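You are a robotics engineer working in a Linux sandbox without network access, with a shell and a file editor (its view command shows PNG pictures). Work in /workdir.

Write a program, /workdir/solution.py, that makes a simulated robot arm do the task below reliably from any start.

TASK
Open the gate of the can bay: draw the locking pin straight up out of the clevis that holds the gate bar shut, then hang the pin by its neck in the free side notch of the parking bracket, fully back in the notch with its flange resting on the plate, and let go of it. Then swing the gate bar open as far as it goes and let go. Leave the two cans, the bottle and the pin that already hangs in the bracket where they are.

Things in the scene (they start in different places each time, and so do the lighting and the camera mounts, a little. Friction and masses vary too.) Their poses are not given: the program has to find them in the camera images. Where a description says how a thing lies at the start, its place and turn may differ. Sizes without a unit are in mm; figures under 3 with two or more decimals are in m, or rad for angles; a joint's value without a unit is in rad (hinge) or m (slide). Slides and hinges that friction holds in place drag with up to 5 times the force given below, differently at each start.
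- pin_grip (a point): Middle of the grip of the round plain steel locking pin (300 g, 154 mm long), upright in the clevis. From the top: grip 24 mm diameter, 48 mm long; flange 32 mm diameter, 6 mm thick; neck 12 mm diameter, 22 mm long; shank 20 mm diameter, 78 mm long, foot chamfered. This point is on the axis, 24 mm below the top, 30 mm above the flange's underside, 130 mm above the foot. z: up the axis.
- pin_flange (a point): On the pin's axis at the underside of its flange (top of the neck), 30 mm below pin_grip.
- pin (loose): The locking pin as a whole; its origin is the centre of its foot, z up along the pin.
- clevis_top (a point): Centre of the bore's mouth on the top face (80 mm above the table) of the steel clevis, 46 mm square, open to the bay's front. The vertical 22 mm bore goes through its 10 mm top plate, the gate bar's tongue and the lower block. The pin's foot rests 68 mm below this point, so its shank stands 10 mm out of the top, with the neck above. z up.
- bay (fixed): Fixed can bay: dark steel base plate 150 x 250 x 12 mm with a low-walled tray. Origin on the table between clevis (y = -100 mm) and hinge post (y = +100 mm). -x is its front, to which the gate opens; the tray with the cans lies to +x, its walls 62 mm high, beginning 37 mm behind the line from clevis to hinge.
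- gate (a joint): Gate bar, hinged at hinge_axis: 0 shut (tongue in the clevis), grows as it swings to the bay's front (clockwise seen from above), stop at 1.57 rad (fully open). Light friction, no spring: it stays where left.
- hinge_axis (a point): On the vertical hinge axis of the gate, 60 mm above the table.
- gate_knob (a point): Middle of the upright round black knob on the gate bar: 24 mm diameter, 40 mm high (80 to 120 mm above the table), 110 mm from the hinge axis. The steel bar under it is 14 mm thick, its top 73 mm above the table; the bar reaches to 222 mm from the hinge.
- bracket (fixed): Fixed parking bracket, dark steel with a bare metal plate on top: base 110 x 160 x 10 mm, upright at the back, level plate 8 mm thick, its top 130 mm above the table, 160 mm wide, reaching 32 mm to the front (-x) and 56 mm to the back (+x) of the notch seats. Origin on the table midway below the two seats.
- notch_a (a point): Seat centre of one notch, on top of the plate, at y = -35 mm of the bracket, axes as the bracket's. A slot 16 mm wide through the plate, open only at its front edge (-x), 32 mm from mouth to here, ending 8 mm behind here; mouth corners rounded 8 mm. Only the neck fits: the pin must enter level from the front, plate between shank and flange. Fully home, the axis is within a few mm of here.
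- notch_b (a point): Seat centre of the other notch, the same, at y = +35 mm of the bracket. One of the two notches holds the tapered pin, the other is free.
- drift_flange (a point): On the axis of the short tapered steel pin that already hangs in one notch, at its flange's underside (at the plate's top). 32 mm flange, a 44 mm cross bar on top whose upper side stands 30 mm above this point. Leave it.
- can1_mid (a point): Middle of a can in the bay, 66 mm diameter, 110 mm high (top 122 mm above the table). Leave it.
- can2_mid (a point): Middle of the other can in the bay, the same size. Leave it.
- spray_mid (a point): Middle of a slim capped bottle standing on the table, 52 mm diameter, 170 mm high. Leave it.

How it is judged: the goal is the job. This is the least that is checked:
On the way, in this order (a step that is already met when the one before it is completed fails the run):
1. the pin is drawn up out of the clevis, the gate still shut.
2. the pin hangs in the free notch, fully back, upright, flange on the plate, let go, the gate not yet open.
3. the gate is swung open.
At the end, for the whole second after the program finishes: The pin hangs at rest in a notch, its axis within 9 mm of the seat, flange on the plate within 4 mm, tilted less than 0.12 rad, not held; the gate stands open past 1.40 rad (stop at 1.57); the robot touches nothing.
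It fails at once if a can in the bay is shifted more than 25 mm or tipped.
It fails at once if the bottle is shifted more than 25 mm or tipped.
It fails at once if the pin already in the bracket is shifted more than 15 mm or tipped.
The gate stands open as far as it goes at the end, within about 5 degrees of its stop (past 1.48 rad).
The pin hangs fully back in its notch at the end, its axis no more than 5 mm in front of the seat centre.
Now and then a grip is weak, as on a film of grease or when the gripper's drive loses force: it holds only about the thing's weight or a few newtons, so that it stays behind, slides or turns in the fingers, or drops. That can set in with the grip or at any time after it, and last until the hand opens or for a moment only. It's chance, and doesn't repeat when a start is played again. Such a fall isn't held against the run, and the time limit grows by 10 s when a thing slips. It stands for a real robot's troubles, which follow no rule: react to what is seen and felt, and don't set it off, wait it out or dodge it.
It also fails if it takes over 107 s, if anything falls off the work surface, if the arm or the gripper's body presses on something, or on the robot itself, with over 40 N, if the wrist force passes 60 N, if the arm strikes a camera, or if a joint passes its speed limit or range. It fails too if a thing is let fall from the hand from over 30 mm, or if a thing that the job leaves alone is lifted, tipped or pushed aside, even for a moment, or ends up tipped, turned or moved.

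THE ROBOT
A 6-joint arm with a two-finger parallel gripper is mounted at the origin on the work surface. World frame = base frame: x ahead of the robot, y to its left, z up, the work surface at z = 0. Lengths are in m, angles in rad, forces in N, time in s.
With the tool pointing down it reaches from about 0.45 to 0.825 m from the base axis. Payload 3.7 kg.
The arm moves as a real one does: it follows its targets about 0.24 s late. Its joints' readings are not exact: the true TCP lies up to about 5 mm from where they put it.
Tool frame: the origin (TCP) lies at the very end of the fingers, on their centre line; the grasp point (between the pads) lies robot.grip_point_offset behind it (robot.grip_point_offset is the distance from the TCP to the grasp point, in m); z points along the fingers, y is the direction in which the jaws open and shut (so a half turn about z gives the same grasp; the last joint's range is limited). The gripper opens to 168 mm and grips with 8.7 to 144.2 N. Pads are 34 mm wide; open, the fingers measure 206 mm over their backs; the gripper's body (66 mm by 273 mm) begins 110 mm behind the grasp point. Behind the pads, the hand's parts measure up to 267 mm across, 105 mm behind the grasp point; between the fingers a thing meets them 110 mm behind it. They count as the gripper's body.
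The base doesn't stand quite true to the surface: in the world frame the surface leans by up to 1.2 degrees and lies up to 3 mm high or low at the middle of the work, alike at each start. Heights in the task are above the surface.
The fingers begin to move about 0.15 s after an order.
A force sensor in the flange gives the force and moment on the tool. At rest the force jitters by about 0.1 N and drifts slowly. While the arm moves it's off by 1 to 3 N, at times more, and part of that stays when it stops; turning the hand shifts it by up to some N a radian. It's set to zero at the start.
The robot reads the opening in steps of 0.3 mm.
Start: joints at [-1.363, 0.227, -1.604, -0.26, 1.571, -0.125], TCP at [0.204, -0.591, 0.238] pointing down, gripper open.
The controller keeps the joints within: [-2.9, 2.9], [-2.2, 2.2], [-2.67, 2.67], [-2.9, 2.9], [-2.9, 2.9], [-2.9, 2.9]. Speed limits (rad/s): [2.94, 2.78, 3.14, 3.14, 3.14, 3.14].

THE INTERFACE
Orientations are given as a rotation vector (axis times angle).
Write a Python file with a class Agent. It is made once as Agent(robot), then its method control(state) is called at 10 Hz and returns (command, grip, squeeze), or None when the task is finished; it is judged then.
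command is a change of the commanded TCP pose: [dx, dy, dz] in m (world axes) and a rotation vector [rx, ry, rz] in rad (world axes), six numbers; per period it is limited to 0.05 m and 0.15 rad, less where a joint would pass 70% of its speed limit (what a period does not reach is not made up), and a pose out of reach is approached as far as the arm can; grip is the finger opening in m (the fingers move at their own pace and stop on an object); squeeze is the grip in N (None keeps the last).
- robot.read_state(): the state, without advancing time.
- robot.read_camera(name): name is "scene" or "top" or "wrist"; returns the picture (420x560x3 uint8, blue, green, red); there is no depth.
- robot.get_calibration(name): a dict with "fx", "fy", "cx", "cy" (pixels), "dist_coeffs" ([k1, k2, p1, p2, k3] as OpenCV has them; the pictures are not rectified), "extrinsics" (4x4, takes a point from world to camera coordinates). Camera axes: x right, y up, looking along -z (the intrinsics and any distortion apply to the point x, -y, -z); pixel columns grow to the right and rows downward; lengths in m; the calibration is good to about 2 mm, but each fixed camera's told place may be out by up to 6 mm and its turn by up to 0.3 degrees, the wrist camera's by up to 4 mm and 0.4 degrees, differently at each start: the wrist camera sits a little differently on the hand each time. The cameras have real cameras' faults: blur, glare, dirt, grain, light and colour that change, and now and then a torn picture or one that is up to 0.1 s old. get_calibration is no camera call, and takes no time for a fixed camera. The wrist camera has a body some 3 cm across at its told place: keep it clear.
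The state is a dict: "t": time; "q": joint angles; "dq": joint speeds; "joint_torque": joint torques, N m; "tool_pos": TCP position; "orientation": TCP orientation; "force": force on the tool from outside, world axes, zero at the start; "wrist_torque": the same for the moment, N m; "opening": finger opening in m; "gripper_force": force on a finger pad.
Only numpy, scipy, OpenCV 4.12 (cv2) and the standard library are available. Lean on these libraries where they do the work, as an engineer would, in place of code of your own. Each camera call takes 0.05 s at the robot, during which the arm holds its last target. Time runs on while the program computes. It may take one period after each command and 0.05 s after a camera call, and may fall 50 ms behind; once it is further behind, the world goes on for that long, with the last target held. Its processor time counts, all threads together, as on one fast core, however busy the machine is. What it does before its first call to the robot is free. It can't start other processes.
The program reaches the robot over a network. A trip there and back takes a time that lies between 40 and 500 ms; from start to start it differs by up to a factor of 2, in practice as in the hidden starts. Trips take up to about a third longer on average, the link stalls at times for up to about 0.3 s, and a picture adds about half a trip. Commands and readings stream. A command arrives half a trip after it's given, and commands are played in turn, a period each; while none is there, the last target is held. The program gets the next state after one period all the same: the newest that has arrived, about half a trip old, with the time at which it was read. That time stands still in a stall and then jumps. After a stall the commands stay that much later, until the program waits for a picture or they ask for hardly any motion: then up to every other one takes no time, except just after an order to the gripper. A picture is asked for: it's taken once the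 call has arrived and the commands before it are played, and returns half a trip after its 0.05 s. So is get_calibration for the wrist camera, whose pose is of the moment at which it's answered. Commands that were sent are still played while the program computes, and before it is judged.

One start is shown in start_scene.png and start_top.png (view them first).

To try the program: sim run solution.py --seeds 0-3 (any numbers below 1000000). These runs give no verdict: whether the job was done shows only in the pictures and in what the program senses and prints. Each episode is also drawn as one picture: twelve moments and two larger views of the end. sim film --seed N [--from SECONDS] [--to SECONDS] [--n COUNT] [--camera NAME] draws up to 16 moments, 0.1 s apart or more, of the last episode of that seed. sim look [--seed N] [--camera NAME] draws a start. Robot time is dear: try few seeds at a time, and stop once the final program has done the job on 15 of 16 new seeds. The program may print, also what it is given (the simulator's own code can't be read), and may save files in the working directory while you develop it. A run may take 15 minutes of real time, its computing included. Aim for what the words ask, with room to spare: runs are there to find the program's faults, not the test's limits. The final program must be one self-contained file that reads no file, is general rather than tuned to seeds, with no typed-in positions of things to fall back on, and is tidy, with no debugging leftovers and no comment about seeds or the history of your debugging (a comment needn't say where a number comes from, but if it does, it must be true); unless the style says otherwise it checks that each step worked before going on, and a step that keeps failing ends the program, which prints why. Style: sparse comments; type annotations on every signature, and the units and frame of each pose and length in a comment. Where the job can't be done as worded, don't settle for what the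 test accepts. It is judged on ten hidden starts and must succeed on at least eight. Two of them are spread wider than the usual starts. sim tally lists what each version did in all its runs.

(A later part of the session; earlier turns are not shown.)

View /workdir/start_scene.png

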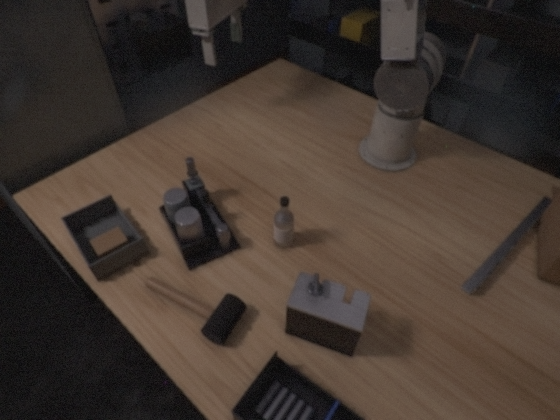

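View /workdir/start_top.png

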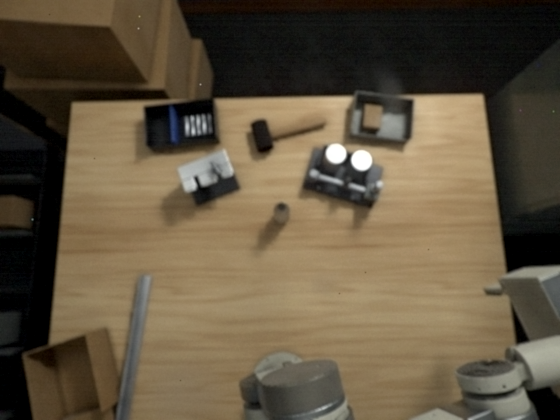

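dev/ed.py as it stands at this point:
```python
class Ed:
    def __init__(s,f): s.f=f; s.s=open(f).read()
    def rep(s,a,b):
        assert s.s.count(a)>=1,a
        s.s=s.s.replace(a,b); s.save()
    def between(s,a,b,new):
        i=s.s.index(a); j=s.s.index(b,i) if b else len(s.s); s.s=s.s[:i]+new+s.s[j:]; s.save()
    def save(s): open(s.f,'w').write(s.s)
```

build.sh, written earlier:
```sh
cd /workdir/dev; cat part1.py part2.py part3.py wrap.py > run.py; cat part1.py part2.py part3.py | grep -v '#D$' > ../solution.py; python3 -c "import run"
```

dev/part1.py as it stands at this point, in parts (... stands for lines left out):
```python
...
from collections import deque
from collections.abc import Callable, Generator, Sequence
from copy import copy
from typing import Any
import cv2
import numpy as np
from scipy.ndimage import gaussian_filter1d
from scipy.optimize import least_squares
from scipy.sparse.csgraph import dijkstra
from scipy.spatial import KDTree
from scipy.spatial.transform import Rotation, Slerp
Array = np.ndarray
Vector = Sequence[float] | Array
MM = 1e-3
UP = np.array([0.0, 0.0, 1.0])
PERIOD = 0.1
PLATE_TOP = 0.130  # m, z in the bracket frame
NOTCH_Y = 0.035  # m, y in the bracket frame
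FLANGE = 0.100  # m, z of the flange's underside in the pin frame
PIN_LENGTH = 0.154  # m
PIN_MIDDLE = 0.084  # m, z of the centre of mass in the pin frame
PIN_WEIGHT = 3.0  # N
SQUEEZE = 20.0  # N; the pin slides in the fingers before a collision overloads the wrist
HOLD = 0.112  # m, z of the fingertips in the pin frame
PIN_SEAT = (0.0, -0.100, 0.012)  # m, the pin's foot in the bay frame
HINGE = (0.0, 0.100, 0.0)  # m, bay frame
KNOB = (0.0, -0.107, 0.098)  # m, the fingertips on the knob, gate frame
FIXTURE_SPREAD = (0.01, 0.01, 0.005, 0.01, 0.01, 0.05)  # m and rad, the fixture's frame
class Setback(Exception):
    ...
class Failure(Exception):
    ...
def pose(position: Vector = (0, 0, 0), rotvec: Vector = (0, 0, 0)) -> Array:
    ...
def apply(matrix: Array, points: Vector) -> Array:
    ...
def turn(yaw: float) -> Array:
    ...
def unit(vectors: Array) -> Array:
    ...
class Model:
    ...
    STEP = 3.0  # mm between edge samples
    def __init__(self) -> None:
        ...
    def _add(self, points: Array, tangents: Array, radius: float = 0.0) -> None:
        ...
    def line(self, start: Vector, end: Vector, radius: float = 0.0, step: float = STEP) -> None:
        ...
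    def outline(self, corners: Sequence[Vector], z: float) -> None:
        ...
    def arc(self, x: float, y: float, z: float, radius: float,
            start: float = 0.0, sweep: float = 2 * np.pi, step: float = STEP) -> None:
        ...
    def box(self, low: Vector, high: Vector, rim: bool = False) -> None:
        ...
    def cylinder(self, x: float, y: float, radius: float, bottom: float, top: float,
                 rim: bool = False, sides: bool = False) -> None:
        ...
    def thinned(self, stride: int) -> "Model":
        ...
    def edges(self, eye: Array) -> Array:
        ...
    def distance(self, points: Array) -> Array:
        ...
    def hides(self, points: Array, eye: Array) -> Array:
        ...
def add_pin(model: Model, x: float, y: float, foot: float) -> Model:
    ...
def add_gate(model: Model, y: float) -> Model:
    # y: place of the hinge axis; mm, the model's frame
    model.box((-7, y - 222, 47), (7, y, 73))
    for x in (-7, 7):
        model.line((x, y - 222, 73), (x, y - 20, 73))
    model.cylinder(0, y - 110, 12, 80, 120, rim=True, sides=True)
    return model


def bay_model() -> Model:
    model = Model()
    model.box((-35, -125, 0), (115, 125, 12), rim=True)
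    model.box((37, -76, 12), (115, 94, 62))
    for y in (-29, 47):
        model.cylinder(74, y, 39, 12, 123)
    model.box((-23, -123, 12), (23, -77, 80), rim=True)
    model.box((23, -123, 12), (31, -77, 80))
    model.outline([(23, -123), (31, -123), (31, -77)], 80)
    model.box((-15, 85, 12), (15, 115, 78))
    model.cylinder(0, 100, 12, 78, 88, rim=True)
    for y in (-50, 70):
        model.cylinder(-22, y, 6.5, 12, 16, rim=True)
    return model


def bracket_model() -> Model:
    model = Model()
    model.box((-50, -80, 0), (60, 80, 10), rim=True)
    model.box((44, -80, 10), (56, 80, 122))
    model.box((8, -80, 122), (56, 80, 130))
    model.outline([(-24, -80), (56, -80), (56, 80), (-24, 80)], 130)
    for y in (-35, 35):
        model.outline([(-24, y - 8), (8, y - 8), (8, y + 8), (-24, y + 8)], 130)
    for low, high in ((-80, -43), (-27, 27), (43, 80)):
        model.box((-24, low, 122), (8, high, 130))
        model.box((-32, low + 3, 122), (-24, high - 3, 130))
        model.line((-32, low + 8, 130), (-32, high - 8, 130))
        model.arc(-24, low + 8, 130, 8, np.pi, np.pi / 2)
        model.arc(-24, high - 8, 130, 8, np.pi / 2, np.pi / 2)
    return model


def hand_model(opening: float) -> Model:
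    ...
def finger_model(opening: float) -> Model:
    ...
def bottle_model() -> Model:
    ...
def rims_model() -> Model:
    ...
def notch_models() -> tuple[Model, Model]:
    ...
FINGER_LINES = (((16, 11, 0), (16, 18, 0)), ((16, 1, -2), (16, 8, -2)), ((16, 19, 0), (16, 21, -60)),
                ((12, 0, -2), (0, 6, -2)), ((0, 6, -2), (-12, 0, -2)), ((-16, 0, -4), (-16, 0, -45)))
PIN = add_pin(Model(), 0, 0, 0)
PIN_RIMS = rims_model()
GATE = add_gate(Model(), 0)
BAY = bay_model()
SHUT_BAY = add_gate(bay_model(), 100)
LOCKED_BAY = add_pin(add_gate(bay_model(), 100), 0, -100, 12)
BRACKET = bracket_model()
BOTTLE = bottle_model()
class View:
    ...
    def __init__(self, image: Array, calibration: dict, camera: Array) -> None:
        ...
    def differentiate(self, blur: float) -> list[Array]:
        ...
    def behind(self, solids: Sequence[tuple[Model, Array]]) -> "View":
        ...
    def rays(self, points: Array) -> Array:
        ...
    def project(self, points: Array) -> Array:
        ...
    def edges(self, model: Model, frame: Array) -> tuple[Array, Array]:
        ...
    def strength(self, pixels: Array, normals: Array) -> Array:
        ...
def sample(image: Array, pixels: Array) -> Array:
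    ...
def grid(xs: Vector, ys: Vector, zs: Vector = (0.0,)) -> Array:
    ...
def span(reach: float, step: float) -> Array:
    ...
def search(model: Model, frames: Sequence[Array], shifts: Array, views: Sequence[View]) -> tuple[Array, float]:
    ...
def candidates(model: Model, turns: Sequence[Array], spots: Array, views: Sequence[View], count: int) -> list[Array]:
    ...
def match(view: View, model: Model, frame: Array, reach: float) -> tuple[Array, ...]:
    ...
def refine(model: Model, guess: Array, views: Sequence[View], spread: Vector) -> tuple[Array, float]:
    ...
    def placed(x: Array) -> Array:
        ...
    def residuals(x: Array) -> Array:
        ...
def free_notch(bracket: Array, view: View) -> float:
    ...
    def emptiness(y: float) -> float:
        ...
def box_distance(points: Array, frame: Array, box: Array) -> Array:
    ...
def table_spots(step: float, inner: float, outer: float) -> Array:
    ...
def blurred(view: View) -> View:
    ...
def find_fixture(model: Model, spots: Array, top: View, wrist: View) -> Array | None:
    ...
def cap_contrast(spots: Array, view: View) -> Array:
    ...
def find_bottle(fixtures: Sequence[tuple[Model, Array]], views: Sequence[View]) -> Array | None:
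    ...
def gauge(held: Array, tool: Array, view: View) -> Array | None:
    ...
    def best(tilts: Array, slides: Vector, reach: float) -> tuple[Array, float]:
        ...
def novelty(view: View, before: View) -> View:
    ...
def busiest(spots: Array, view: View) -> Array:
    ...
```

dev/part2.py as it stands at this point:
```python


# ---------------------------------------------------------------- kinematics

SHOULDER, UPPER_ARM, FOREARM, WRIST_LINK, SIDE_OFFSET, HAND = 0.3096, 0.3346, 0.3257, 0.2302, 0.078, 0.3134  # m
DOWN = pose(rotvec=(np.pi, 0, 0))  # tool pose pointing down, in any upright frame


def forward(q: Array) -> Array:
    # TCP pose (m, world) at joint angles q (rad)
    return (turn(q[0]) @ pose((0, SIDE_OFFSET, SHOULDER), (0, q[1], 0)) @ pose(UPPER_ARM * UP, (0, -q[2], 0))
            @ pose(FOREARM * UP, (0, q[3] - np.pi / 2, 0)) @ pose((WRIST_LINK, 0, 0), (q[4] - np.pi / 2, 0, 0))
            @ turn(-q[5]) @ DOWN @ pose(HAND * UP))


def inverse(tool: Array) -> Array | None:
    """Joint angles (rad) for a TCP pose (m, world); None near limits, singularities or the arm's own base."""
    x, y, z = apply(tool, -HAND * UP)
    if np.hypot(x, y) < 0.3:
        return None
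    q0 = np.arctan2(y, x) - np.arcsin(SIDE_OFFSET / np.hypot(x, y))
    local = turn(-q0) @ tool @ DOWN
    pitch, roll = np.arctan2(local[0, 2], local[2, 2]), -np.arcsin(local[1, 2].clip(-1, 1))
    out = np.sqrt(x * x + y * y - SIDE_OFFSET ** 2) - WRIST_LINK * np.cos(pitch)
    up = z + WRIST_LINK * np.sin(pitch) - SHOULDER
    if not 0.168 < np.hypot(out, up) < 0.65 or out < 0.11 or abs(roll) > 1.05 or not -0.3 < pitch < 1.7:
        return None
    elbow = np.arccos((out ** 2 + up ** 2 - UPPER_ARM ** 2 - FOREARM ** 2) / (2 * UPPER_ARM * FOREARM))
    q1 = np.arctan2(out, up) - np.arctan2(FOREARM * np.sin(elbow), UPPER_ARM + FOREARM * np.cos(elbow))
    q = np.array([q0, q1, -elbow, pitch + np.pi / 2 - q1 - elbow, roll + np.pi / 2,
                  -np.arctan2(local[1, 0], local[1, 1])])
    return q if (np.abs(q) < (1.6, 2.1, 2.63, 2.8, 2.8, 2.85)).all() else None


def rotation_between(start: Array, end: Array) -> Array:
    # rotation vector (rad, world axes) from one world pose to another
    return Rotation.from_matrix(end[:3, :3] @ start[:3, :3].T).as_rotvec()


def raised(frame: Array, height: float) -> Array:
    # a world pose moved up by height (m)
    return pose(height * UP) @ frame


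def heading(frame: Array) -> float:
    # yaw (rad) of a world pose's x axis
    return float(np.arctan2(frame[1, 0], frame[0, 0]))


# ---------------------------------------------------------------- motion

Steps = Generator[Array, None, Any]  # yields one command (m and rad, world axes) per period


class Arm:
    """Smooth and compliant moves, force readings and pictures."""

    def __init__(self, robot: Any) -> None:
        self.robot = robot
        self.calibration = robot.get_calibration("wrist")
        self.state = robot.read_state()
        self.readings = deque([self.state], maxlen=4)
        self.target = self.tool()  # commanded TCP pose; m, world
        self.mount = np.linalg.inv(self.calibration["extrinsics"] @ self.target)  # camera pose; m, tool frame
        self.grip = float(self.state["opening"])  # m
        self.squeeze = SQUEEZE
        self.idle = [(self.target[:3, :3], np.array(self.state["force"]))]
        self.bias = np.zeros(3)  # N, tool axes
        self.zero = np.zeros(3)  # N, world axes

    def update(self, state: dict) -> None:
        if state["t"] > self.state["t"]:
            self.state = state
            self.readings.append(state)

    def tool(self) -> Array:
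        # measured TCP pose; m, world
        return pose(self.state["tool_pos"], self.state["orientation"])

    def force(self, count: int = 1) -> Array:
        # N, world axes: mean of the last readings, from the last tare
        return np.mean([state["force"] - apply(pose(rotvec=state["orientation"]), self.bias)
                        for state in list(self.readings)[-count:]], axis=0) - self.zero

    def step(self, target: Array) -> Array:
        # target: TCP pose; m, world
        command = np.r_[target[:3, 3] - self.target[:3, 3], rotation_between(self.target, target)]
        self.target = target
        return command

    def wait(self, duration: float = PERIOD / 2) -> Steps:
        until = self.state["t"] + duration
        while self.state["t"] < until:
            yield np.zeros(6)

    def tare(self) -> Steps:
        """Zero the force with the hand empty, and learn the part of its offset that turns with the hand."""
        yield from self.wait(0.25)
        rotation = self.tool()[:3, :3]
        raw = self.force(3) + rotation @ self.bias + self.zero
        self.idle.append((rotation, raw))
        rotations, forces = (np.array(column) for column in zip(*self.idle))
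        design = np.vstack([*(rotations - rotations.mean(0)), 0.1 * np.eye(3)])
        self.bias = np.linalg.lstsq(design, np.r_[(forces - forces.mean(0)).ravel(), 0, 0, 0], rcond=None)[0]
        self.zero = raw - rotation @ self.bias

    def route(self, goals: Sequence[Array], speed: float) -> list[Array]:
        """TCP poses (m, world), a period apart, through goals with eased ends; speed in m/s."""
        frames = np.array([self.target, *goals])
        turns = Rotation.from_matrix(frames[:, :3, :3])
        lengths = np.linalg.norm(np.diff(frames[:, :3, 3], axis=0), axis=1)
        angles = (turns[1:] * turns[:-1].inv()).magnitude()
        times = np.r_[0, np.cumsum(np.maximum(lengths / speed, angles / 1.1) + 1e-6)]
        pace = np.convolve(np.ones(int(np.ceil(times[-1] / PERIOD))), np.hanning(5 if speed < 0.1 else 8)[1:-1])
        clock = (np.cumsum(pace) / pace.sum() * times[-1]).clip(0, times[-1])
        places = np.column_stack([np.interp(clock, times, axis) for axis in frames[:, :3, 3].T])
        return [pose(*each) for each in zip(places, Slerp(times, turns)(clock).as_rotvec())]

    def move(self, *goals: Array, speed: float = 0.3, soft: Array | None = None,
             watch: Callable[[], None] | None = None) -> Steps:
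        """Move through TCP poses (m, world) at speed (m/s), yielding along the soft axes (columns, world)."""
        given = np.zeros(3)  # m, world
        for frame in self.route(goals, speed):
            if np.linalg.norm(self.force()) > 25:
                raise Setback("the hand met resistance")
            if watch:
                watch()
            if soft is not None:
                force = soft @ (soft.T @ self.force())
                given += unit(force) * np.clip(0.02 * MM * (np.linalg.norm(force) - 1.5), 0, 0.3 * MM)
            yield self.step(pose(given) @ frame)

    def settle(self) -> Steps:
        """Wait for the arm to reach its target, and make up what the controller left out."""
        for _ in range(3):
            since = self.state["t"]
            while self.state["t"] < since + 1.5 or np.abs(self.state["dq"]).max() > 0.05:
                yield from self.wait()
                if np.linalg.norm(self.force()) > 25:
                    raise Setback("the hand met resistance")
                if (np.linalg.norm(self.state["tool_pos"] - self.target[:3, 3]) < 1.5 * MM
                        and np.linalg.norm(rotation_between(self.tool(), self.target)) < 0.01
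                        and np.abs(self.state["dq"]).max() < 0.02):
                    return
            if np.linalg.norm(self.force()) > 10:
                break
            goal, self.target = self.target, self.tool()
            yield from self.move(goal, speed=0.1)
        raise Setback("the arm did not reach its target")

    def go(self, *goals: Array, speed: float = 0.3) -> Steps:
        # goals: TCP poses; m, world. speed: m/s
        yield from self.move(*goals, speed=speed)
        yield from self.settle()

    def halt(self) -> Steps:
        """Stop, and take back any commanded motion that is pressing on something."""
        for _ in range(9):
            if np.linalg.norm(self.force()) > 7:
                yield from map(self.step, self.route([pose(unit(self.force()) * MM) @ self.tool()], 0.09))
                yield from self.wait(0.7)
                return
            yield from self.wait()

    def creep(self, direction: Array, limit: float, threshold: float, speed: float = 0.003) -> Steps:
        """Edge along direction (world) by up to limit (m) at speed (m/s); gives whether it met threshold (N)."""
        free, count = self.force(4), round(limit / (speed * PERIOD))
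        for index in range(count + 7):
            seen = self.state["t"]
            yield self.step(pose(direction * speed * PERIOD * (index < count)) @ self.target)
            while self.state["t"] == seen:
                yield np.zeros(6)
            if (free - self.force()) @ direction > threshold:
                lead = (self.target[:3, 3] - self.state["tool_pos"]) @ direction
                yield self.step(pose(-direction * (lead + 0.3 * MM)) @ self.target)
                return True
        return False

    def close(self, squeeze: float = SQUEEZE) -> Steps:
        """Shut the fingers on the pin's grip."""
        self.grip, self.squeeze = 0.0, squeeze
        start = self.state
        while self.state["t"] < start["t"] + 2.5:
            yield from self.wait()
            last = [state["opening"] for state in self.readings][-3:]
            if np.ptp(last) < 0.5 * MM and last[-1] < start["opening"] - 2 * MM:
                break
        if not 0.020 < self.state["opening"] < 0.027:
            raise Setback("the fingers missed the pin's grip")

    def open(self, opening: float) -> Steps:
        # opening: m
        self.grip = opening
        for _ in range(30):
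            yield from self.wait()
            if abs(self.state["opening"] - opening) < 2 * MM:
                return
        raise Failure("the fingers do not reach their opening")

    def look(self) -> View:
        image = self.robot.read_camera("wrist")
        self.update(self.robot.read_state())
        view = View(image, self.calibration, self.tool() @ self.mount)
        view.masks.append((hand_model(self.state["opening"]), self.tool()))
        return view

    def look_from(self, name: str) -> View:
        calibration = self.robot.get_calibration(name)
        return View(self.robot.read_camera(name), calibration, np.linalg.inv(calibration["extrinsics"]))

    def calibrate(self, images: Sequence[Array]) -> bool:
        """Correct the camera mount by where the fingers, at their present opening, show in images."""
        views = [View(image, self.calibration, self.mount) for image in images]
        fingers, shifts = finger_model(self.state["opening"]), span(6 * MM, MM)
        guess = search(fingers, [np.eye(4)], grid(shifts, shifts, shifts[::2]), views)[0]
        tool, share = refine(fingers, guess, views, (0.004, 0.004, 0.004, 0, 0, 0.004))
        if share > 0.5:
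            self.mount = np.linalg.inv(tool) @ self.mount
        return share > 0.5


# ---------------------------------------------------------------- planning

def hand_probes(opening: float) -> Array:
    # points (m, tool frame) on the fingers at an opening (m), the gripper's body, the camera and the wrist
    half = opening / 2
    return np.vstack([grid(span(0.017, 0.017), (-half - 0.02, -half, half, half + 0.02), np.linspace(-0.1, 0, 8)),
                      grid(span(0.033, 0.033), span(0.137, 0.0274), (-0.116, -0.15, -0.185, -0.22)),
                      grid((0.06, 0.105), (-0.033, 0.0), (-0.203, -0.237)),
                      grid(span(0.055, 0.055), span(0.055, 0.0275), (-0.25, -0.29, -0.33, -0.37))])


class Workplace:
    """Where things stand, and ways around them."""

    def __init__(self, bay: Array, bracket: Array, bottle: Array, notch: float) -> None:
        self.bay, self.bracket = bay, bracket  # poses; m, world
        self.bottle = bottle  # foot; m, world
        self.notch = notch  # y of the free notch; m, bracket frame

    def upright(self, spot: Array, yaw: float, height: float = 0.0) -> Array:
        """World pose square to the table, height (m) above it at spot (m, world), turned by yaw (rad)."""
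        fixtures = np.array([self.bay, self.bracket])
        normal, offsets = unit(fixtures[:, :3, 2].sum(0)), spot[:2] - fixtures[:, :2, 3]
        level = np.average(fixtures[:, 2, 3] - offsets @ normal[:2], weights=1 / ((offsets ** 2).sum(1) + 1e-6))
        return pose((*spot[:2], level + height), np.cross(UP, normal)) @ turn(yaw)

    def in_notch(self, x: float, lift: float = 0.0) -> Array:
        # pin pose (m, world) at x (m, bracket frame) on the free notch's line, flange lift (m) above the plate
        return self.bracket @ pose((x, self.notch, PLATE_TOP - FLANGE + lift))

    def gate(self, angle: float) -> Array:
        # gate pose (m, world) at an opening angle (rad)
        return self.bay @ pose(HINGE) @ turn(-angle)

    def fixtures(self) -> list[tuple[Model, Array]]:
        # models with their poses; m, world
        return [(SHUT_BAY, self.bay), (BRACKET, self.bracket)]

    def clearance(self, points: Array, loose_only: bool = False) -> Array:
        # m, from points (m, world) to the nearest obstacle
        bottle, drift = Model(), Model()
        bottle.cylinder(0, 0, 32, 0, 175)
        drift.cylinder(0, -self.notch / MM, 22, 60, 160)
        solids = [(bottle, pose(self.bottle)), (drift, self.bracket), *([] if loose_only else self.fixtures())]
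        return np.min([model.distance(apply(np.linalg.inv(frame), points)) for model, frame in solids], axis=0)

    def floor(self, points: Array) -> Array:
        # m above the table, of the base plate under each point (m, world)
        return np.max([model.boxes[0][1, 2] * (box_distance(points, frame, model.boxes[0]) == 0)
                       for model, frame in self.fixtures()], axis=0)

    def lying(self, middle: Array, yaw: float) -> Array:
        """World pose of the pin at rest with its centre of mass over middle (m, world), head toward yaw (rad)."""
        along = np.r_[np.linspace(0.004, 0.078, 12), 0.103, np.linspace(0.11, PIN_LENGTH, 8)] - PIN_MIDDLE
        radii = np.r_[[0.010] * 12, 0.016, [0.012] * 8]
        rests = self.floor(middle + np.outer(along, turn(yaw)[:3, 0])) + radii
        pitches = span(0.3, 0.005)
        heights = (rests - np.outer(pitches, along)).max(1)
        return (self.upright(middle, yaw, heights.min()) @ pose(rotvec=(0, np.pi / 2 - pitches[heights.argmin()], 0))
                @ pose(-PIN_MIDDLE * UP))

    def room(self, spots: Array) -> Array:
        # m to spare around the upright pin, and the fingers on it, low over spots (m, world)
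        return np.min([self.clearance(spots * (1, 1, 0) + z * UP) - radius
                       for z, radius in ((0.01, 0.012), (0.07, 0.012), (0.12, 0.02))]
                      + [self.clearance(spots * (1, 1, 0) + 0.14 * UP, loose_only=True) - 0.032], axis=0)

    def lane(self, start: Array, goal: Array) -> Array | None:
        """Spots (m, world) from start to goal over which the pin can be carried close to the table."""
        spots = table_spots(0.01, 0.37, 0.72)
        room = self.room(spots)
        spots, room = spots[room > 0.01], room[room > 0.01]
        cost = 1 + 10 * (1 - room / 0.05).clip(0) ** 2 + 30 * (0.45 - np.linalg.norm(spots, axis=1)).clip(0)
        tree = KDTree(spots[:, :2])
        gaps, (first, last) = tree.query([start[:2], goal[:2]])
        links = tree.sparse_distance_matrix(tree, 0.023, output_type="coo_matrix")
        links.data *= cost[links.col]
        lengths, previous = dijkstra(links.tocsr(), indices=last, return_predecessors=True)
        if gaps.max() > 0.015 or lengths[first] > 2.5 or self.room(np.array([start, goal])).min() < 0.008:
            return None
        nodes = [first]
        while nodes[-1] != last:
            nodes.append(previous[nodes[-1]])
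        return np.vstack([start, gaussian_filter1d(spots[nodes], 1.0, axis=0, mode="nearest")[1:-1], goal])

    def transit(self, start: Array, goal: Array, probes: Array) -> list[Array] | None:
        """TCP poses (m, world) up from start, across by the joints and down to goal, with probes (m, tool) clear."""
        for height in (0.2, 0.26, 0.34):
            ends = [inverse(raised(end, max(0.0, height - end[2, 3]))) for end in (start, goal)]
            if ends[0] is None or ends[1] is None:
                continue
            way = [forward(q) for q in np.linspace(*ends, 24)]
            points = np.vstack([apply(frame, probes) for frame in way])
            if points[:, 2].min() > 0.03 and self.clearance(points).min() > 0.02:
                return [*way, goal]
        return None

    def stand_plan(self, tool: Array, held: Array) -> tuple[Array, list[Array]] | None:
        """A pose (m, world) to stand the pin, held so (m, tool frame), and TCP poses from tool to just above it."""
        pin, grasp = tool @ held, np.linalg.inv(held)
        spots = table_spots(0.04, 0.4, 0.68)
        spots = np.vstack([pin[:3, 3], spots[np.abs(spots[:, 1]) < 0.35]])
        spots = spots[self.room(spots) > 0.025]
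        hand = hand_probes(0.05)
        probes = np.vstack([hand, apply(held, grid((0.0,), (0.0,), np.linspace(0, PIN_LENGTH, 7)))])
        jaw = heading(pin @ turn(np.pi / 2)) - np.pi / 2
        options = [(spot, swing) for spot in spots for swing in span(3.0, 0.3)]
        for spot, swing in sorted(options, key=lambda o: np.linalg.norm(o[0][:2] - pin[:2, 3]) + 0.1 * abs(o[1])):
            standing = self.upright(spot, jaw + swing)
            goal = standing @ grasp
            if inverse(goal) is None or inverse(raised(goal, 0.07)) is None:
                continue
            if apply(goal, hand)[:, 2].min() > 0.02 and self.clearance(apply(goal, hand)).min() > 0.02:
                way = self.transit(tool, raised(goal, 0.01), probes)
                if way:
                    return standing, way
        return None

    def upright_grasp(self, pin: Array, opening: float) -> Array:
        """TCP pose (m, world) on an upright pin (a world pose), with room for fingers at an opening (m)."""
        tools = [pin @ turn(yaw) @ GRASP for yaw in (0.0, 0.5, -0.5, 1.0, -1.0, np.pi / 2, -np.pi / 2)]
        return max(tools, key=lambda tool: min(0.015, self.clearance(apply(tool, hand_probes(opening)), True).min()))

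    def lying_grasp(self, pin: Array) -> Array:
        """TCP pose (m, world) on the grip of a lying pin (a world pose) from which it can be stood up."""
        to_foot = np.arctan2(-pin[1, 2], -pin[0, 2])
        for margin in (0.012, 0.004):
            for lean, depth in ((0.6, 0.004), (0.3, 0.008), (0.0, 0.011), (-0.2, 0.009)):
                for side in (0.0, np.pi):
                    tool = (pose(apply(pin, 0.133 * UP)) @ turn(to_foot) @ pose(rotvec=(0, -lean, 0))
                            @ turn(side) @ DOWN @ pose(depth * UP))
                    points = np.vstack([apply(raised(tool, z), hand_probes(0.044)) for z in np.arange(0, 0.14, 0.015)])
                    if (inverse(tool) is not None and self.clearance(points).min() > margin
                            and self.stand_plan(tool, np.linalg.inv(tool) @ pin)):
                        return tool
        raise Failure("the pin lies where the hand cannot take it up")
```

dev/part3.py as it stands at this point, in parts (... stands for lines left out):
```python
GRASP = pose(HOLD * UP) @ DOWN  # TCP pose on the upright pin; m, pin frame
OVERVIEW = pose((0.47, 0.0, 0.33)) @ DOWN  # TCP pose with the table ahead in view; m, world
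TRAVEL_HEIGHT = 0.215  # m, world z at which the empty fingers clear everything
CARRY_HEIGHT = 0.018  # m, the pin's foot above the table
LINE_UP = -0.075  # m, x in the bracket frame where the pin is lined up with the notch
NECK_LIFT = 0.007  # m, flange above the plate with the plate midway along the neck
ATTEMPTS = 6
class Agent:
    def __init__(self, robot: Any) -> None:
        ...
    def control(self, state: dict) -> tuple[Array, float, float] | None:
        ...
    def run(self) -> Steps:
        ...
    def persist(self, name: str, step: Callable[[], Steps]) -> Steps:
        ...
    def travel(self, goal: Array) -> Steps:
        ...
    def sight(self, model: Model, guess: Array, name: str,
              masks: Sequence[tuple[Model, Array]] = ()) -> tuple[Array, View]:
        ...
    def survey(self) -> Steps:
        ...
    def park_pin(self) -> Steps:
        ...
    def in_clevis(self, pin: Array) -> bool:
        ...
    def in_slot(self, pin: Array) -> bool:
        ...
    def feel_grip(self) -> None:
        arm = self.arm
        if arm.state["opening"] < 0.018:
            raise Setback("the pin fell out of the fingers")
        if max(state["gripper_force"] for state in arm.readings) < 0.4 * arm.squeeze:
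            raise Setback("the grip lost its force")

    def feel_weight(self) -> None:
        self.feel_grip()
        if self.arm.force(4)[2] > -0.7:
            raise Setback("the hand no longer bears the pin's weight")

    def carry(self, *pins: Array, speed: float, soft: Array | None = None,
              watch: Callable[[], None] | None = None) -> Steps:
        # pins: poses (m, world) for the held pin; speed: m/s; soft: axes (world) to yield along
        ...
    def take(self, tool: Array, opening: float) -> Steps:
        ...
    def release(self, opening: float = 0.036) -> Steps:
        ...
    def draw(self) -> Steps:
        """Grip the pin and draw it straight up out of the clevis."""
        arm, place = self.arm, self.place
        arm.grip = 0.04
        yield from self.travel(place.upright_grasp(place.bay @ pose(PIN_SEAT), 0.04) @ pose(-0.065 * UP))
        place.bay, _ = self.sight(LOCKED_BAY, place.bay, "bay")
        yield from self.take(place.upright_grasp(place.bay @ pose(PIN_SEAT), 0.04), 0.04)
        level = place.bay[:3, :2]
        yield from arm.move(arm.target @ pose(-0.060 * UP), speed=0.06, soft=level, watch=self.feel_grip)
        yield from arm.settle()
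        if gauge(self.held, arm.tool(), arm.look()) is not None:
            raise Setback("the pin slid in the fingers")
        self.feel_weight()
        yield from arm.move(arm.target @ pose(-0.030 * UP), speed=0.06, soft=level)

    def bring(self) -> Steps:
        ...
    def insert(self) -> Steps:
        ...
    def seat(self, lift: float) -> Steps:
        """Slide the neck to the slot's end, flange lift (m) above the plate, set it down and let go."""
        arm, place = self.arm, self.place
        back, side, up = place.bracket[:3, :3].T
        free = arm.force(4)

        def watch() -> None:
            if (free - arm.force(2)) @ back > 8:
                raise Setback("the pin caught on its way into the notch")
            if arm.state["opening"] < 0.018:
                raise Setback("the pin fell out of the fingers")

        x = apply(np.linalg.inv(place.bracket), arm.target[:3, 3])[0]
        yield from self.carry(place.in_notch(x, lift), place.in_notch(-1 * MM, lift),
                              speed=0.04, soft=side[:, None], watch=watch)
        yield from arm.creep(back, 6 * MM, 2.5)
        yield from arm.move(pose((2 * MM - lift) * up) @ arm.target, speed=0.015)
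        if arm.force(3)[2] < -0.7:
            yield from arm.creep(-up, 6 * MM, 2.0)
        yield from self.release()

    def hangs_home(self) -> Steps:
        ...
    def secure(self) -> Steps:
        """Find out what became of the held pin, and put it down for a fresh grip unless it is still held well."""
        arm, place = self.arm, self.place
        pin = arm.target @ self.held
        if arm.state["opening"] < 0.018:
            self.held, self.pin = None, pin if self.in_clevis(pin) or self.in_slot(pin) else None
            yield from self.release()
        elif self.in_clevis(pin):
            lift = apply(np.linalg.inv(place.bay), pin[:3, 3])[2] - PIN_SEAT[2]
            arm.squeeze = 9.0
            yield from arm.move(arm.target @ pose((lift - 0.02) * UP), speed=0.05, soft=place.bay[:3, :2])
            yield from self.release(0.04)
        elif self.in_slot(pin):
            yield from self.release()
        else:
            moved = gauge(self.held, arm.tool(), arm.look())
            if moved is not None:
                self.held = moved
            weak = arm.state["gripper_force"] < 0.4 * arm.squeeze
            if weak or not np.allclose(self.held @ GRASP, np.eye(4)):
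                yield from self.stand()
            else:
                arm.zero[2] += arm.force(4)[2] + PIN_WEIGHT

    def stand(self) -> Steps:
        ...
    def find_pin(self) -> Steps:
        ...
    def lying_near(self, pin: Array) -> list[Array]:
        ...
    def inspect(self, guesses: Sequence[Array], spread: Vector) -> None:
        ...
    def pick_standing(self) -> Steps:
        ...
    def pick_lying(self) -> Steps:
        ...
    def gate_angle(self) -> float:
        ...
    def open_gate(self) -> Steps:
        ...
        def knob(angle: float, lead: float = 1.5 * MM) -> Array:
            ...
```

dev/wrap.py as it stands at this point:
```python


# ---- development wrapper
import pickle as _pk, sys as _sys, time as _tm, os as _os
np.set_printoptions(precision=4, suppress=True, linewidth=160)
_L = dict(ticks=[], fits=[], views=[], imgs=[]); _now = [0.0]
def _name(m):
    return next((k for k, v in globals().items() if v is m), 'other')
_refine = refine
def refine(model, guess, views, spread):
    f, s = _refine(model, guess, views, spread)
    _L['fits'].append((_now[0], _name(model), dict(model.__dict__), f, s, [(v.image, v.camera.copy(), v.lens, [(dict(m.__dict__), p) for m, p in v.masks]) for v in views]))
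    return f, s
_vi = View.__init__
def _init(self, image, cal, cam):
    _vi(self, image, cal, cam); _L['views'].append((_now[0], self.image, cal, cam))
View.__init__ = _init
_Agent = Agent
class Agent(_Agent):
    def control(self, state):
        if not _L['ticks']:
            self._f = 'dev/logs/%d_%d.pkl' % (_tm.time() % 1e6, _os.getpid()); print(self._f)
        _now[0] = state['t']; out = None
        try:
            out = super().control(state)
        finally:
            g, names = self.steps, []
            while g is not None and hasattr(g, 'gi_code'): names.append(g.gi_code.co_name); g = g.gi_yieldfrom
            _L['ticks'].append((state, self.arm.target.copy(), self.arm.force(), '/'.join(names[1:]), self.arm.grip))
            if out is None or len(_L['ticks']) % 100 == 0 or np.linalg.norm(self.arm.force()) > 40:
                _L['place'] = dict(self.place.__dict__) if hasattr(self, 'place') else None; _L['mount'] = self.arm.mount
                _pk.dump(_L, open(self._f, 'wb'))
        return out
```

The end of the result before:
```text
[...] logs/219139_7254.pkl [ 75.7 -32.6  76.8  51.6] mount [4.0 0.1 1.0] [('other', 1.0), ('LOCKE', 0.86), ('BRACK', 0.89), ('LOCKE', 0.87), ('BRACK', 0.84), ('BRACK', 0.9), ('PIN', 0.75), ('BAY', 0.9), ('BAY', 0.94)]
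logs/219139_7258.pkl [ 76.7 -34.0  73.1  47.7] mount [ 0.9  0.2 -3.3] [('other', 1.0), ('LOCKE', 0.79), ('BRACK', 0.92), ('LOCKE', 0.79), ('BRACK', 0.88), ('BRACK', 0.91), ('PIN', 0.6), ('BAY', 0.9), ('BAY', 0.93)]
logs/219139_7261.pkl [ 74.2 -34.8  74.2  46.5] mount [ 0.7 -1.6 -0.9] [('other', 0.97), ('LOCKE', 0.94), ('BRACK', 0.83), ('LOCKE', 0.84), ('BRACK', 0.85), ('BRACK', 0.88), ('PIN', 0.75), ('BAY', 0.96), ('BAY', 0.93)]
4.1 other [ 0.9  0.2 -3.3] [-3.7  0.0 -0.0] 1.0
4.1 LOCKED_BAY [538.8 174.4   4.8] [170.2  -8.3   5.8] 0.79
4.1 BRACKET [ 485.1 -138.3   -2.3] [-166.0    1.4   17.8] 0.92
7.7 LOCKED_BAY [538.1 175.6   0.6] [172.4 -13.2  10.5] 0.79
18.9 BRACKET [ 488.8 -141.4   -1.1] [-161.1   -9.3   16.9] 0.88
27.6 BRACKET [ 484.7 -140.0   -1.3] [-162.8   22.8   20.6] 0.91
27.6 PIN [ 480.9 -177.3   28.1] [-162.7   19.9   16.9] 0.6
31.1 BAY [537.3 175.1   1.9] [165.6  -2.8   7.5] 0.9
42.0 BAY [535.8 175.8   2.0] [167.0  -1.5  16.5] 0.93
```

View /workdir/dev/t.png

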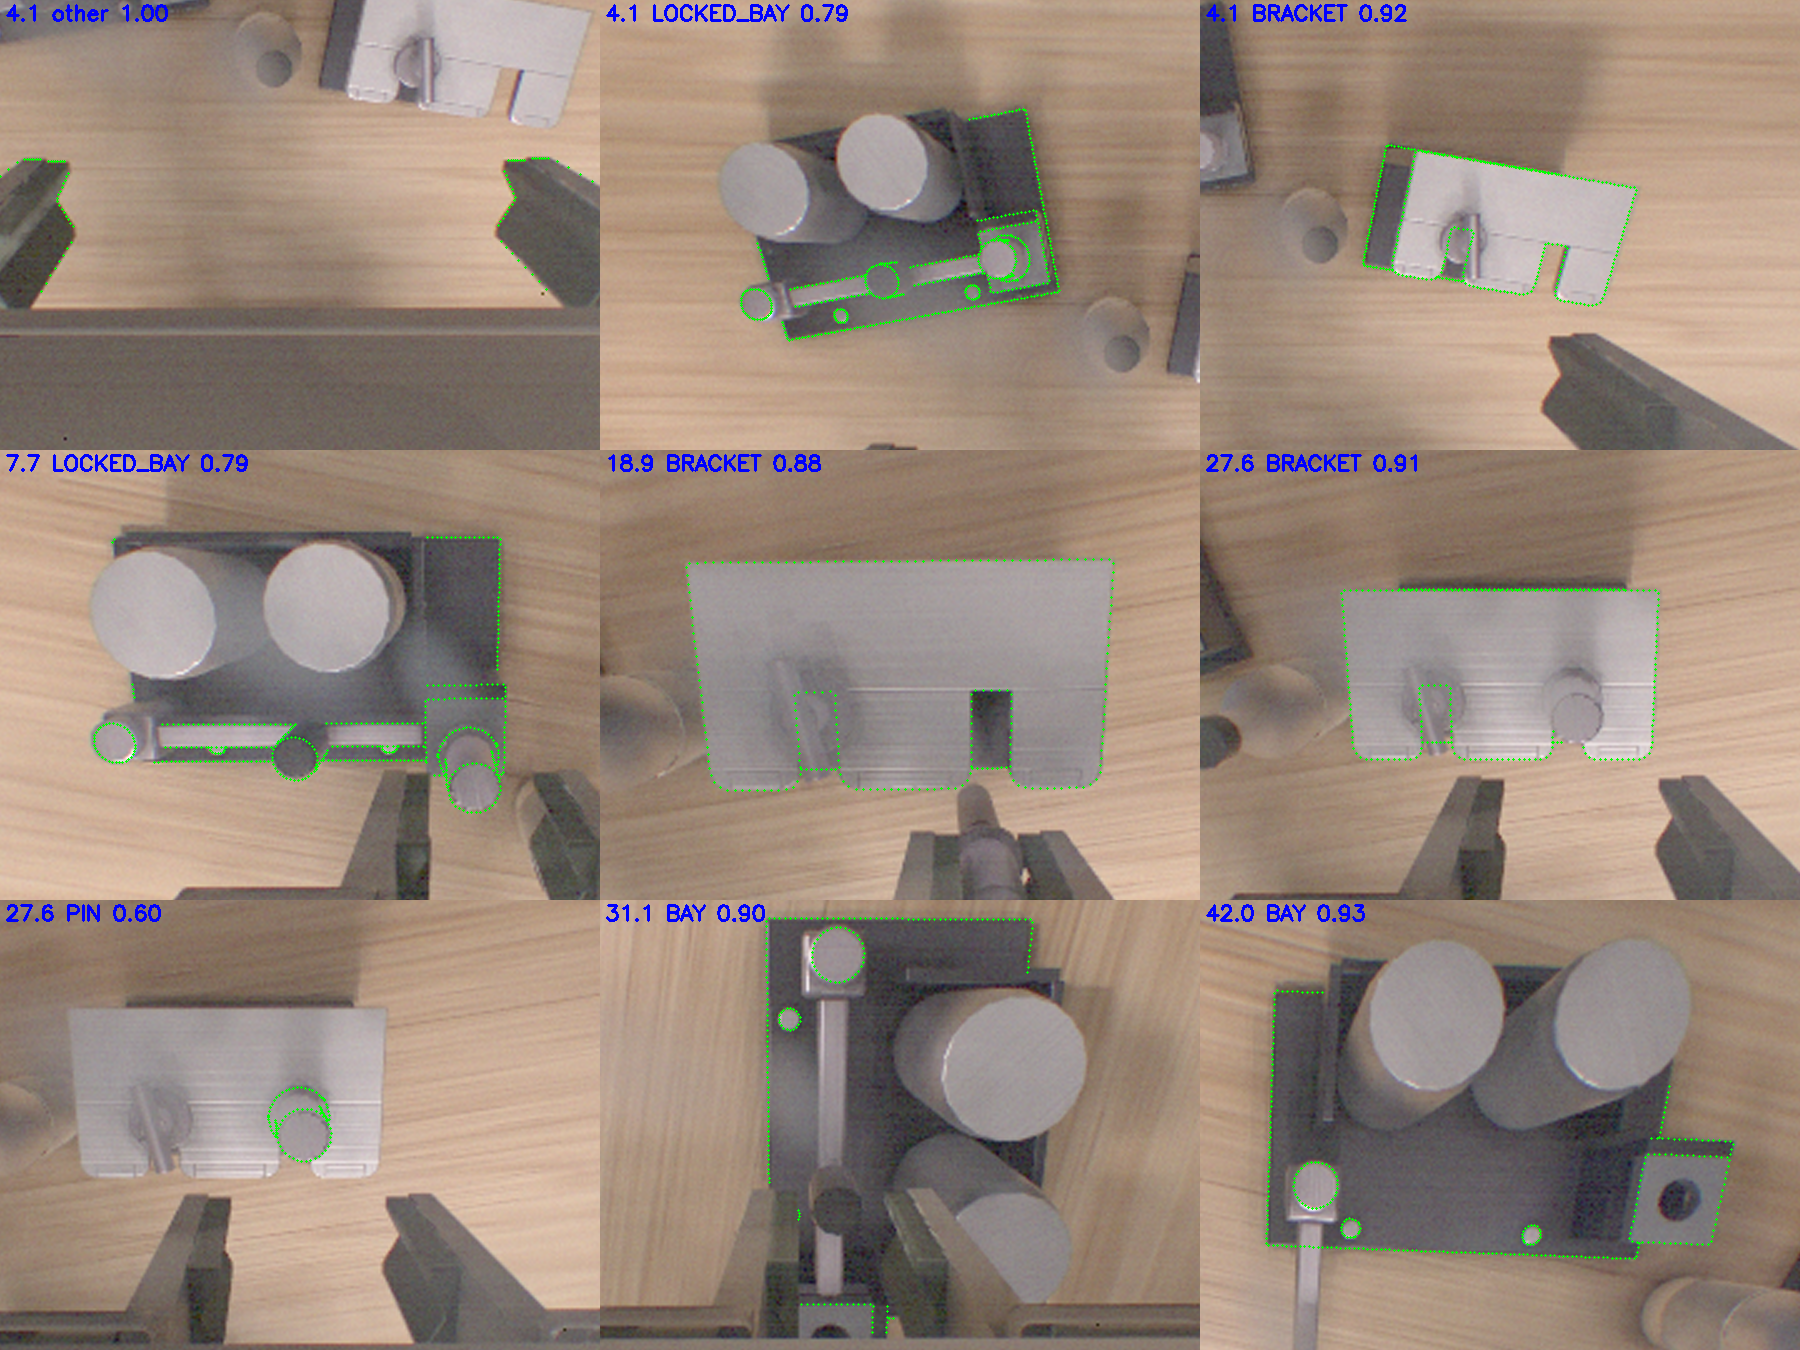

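```bash
cd /workdir/dev; python3 - <<'E'
from ed import Ed
e=Ed('part1.py')
e.rep("(60, 80, 10), rim=True)","(60, 80, 10))\n    model.outline([(40, -80), (-50, -80), (-50, 80), (40, 80)], 10)")
e.rep("model.line((x, y - 222, 73)","model.line((x, y - 178, 73)")
e.rep("for y in (-29, 47):\n        model.cylinder(74, y, 39","for y in (-32, 48):\n        model.cylinder(75, y, 38")
e=Ed('part2.py')
e.rep("(lead + 0.3 * MM)","(lead + 0.6 * MM)")
e=Ed('part3.py')
e.rep('''        self.feel_weight()
        yield from arm.move(arm.target @ pose(-0.030''','''        self.note_weight()
        yield from arm.move(arm.target @ pose(-0.030''')
e.rep("arm.zero[2] += arm.force(4)[2] + PIN_WEIGHT","self.note_weight()")
e.rep('''    def feel_weight(self) -> None:
        self.feel_grip()
        if self.arm.force(4)[2] > -0.7:''','''    def note_weight(self) -> None:
        self.arm.zero[2] += self.arm.force(4)[2] + PIN_WEIGHT

    def feel_weight(self) -> None:
        self.feel_grip()
        if self.arm.force(4)[2] > -0.3 * PIN_WEIGHT:''')
e.rep('''        yield from arm.move(pose((2 * MM - lift) * up) @ arm.target, speed=0.015)
        if arm.force(3)[2] < -0.7:
            yield from arm.creep(-up, 6 * MM, 2.0)
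''','''        arm.squeeze = SQUEEZE / 2
        yield from arm.move(pose((2 * MM - lift) * up) @ arm.target, speed=0.015)
        yield from arm.creep(-up, 5 * MM, 2.0, speed=0.002)
''')
e.rep("arm.squeeze = 9.0","arm.squeeze = SQUEEZE / 2")
e=Ed('wrap.py')
e.rep('''        return out
''','''        if FAULT and out is not None:
            self._n = getattr(self, '_n', 0)
            if self._n or FAULT[0] in _L['ticks'][-1][3]: self._n += 1
            if FAULT[1] <= self._n < FAULT[1] + FAULT[2] and out[1] == 0: out = (out[0], FAULT[3], out[2])
            if self._n == FAULT[1]: print('INJECT', round(state['t'], 1))
        return out
FAULT = None
''')
E
sh build.sh; cat > fr.sh <<'E'
cd /workdir; (cat dev/run.py; echo "FAULT = $2") > dev/fault.py; sim run dev/fault.py --seeds $1
E
sh fr.sh 2 "('bring',20,6,.034)"
```

```text
seed 2: ran (27.18 s, 1.89 s of it while the program computed)
  peaks (forces smoothed over 0.04 s; joint_speed as a share of its limit): {'wrist_N': 6.39, 'joint_speed': 0.28}
  printed:
    dev/logs/219514_10804.pkl
    bottle [ 0.47 -0.01  0.74] [ 0.47 -0.01  0.77] [0.72 0.02 0.33] [0.31 0.46 0.37] [0.72 0.04 0.32]
    gauge 0.49 0.49 [  1.0999  -0.9843 -14.9994]
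    INJECT 17.3
    17.9 s, parking the pin: the hand no longer bears the pin's weight.
    found [0.3784 0.0802 0.0104] [-0.524  -0.8498  0.056 ] 0.312701906476702
    Stopped: the pin lies where the hand cannot take it up.
seed 2 drawn, picture: /workdir/pics/film_8_2.png
1 run
```

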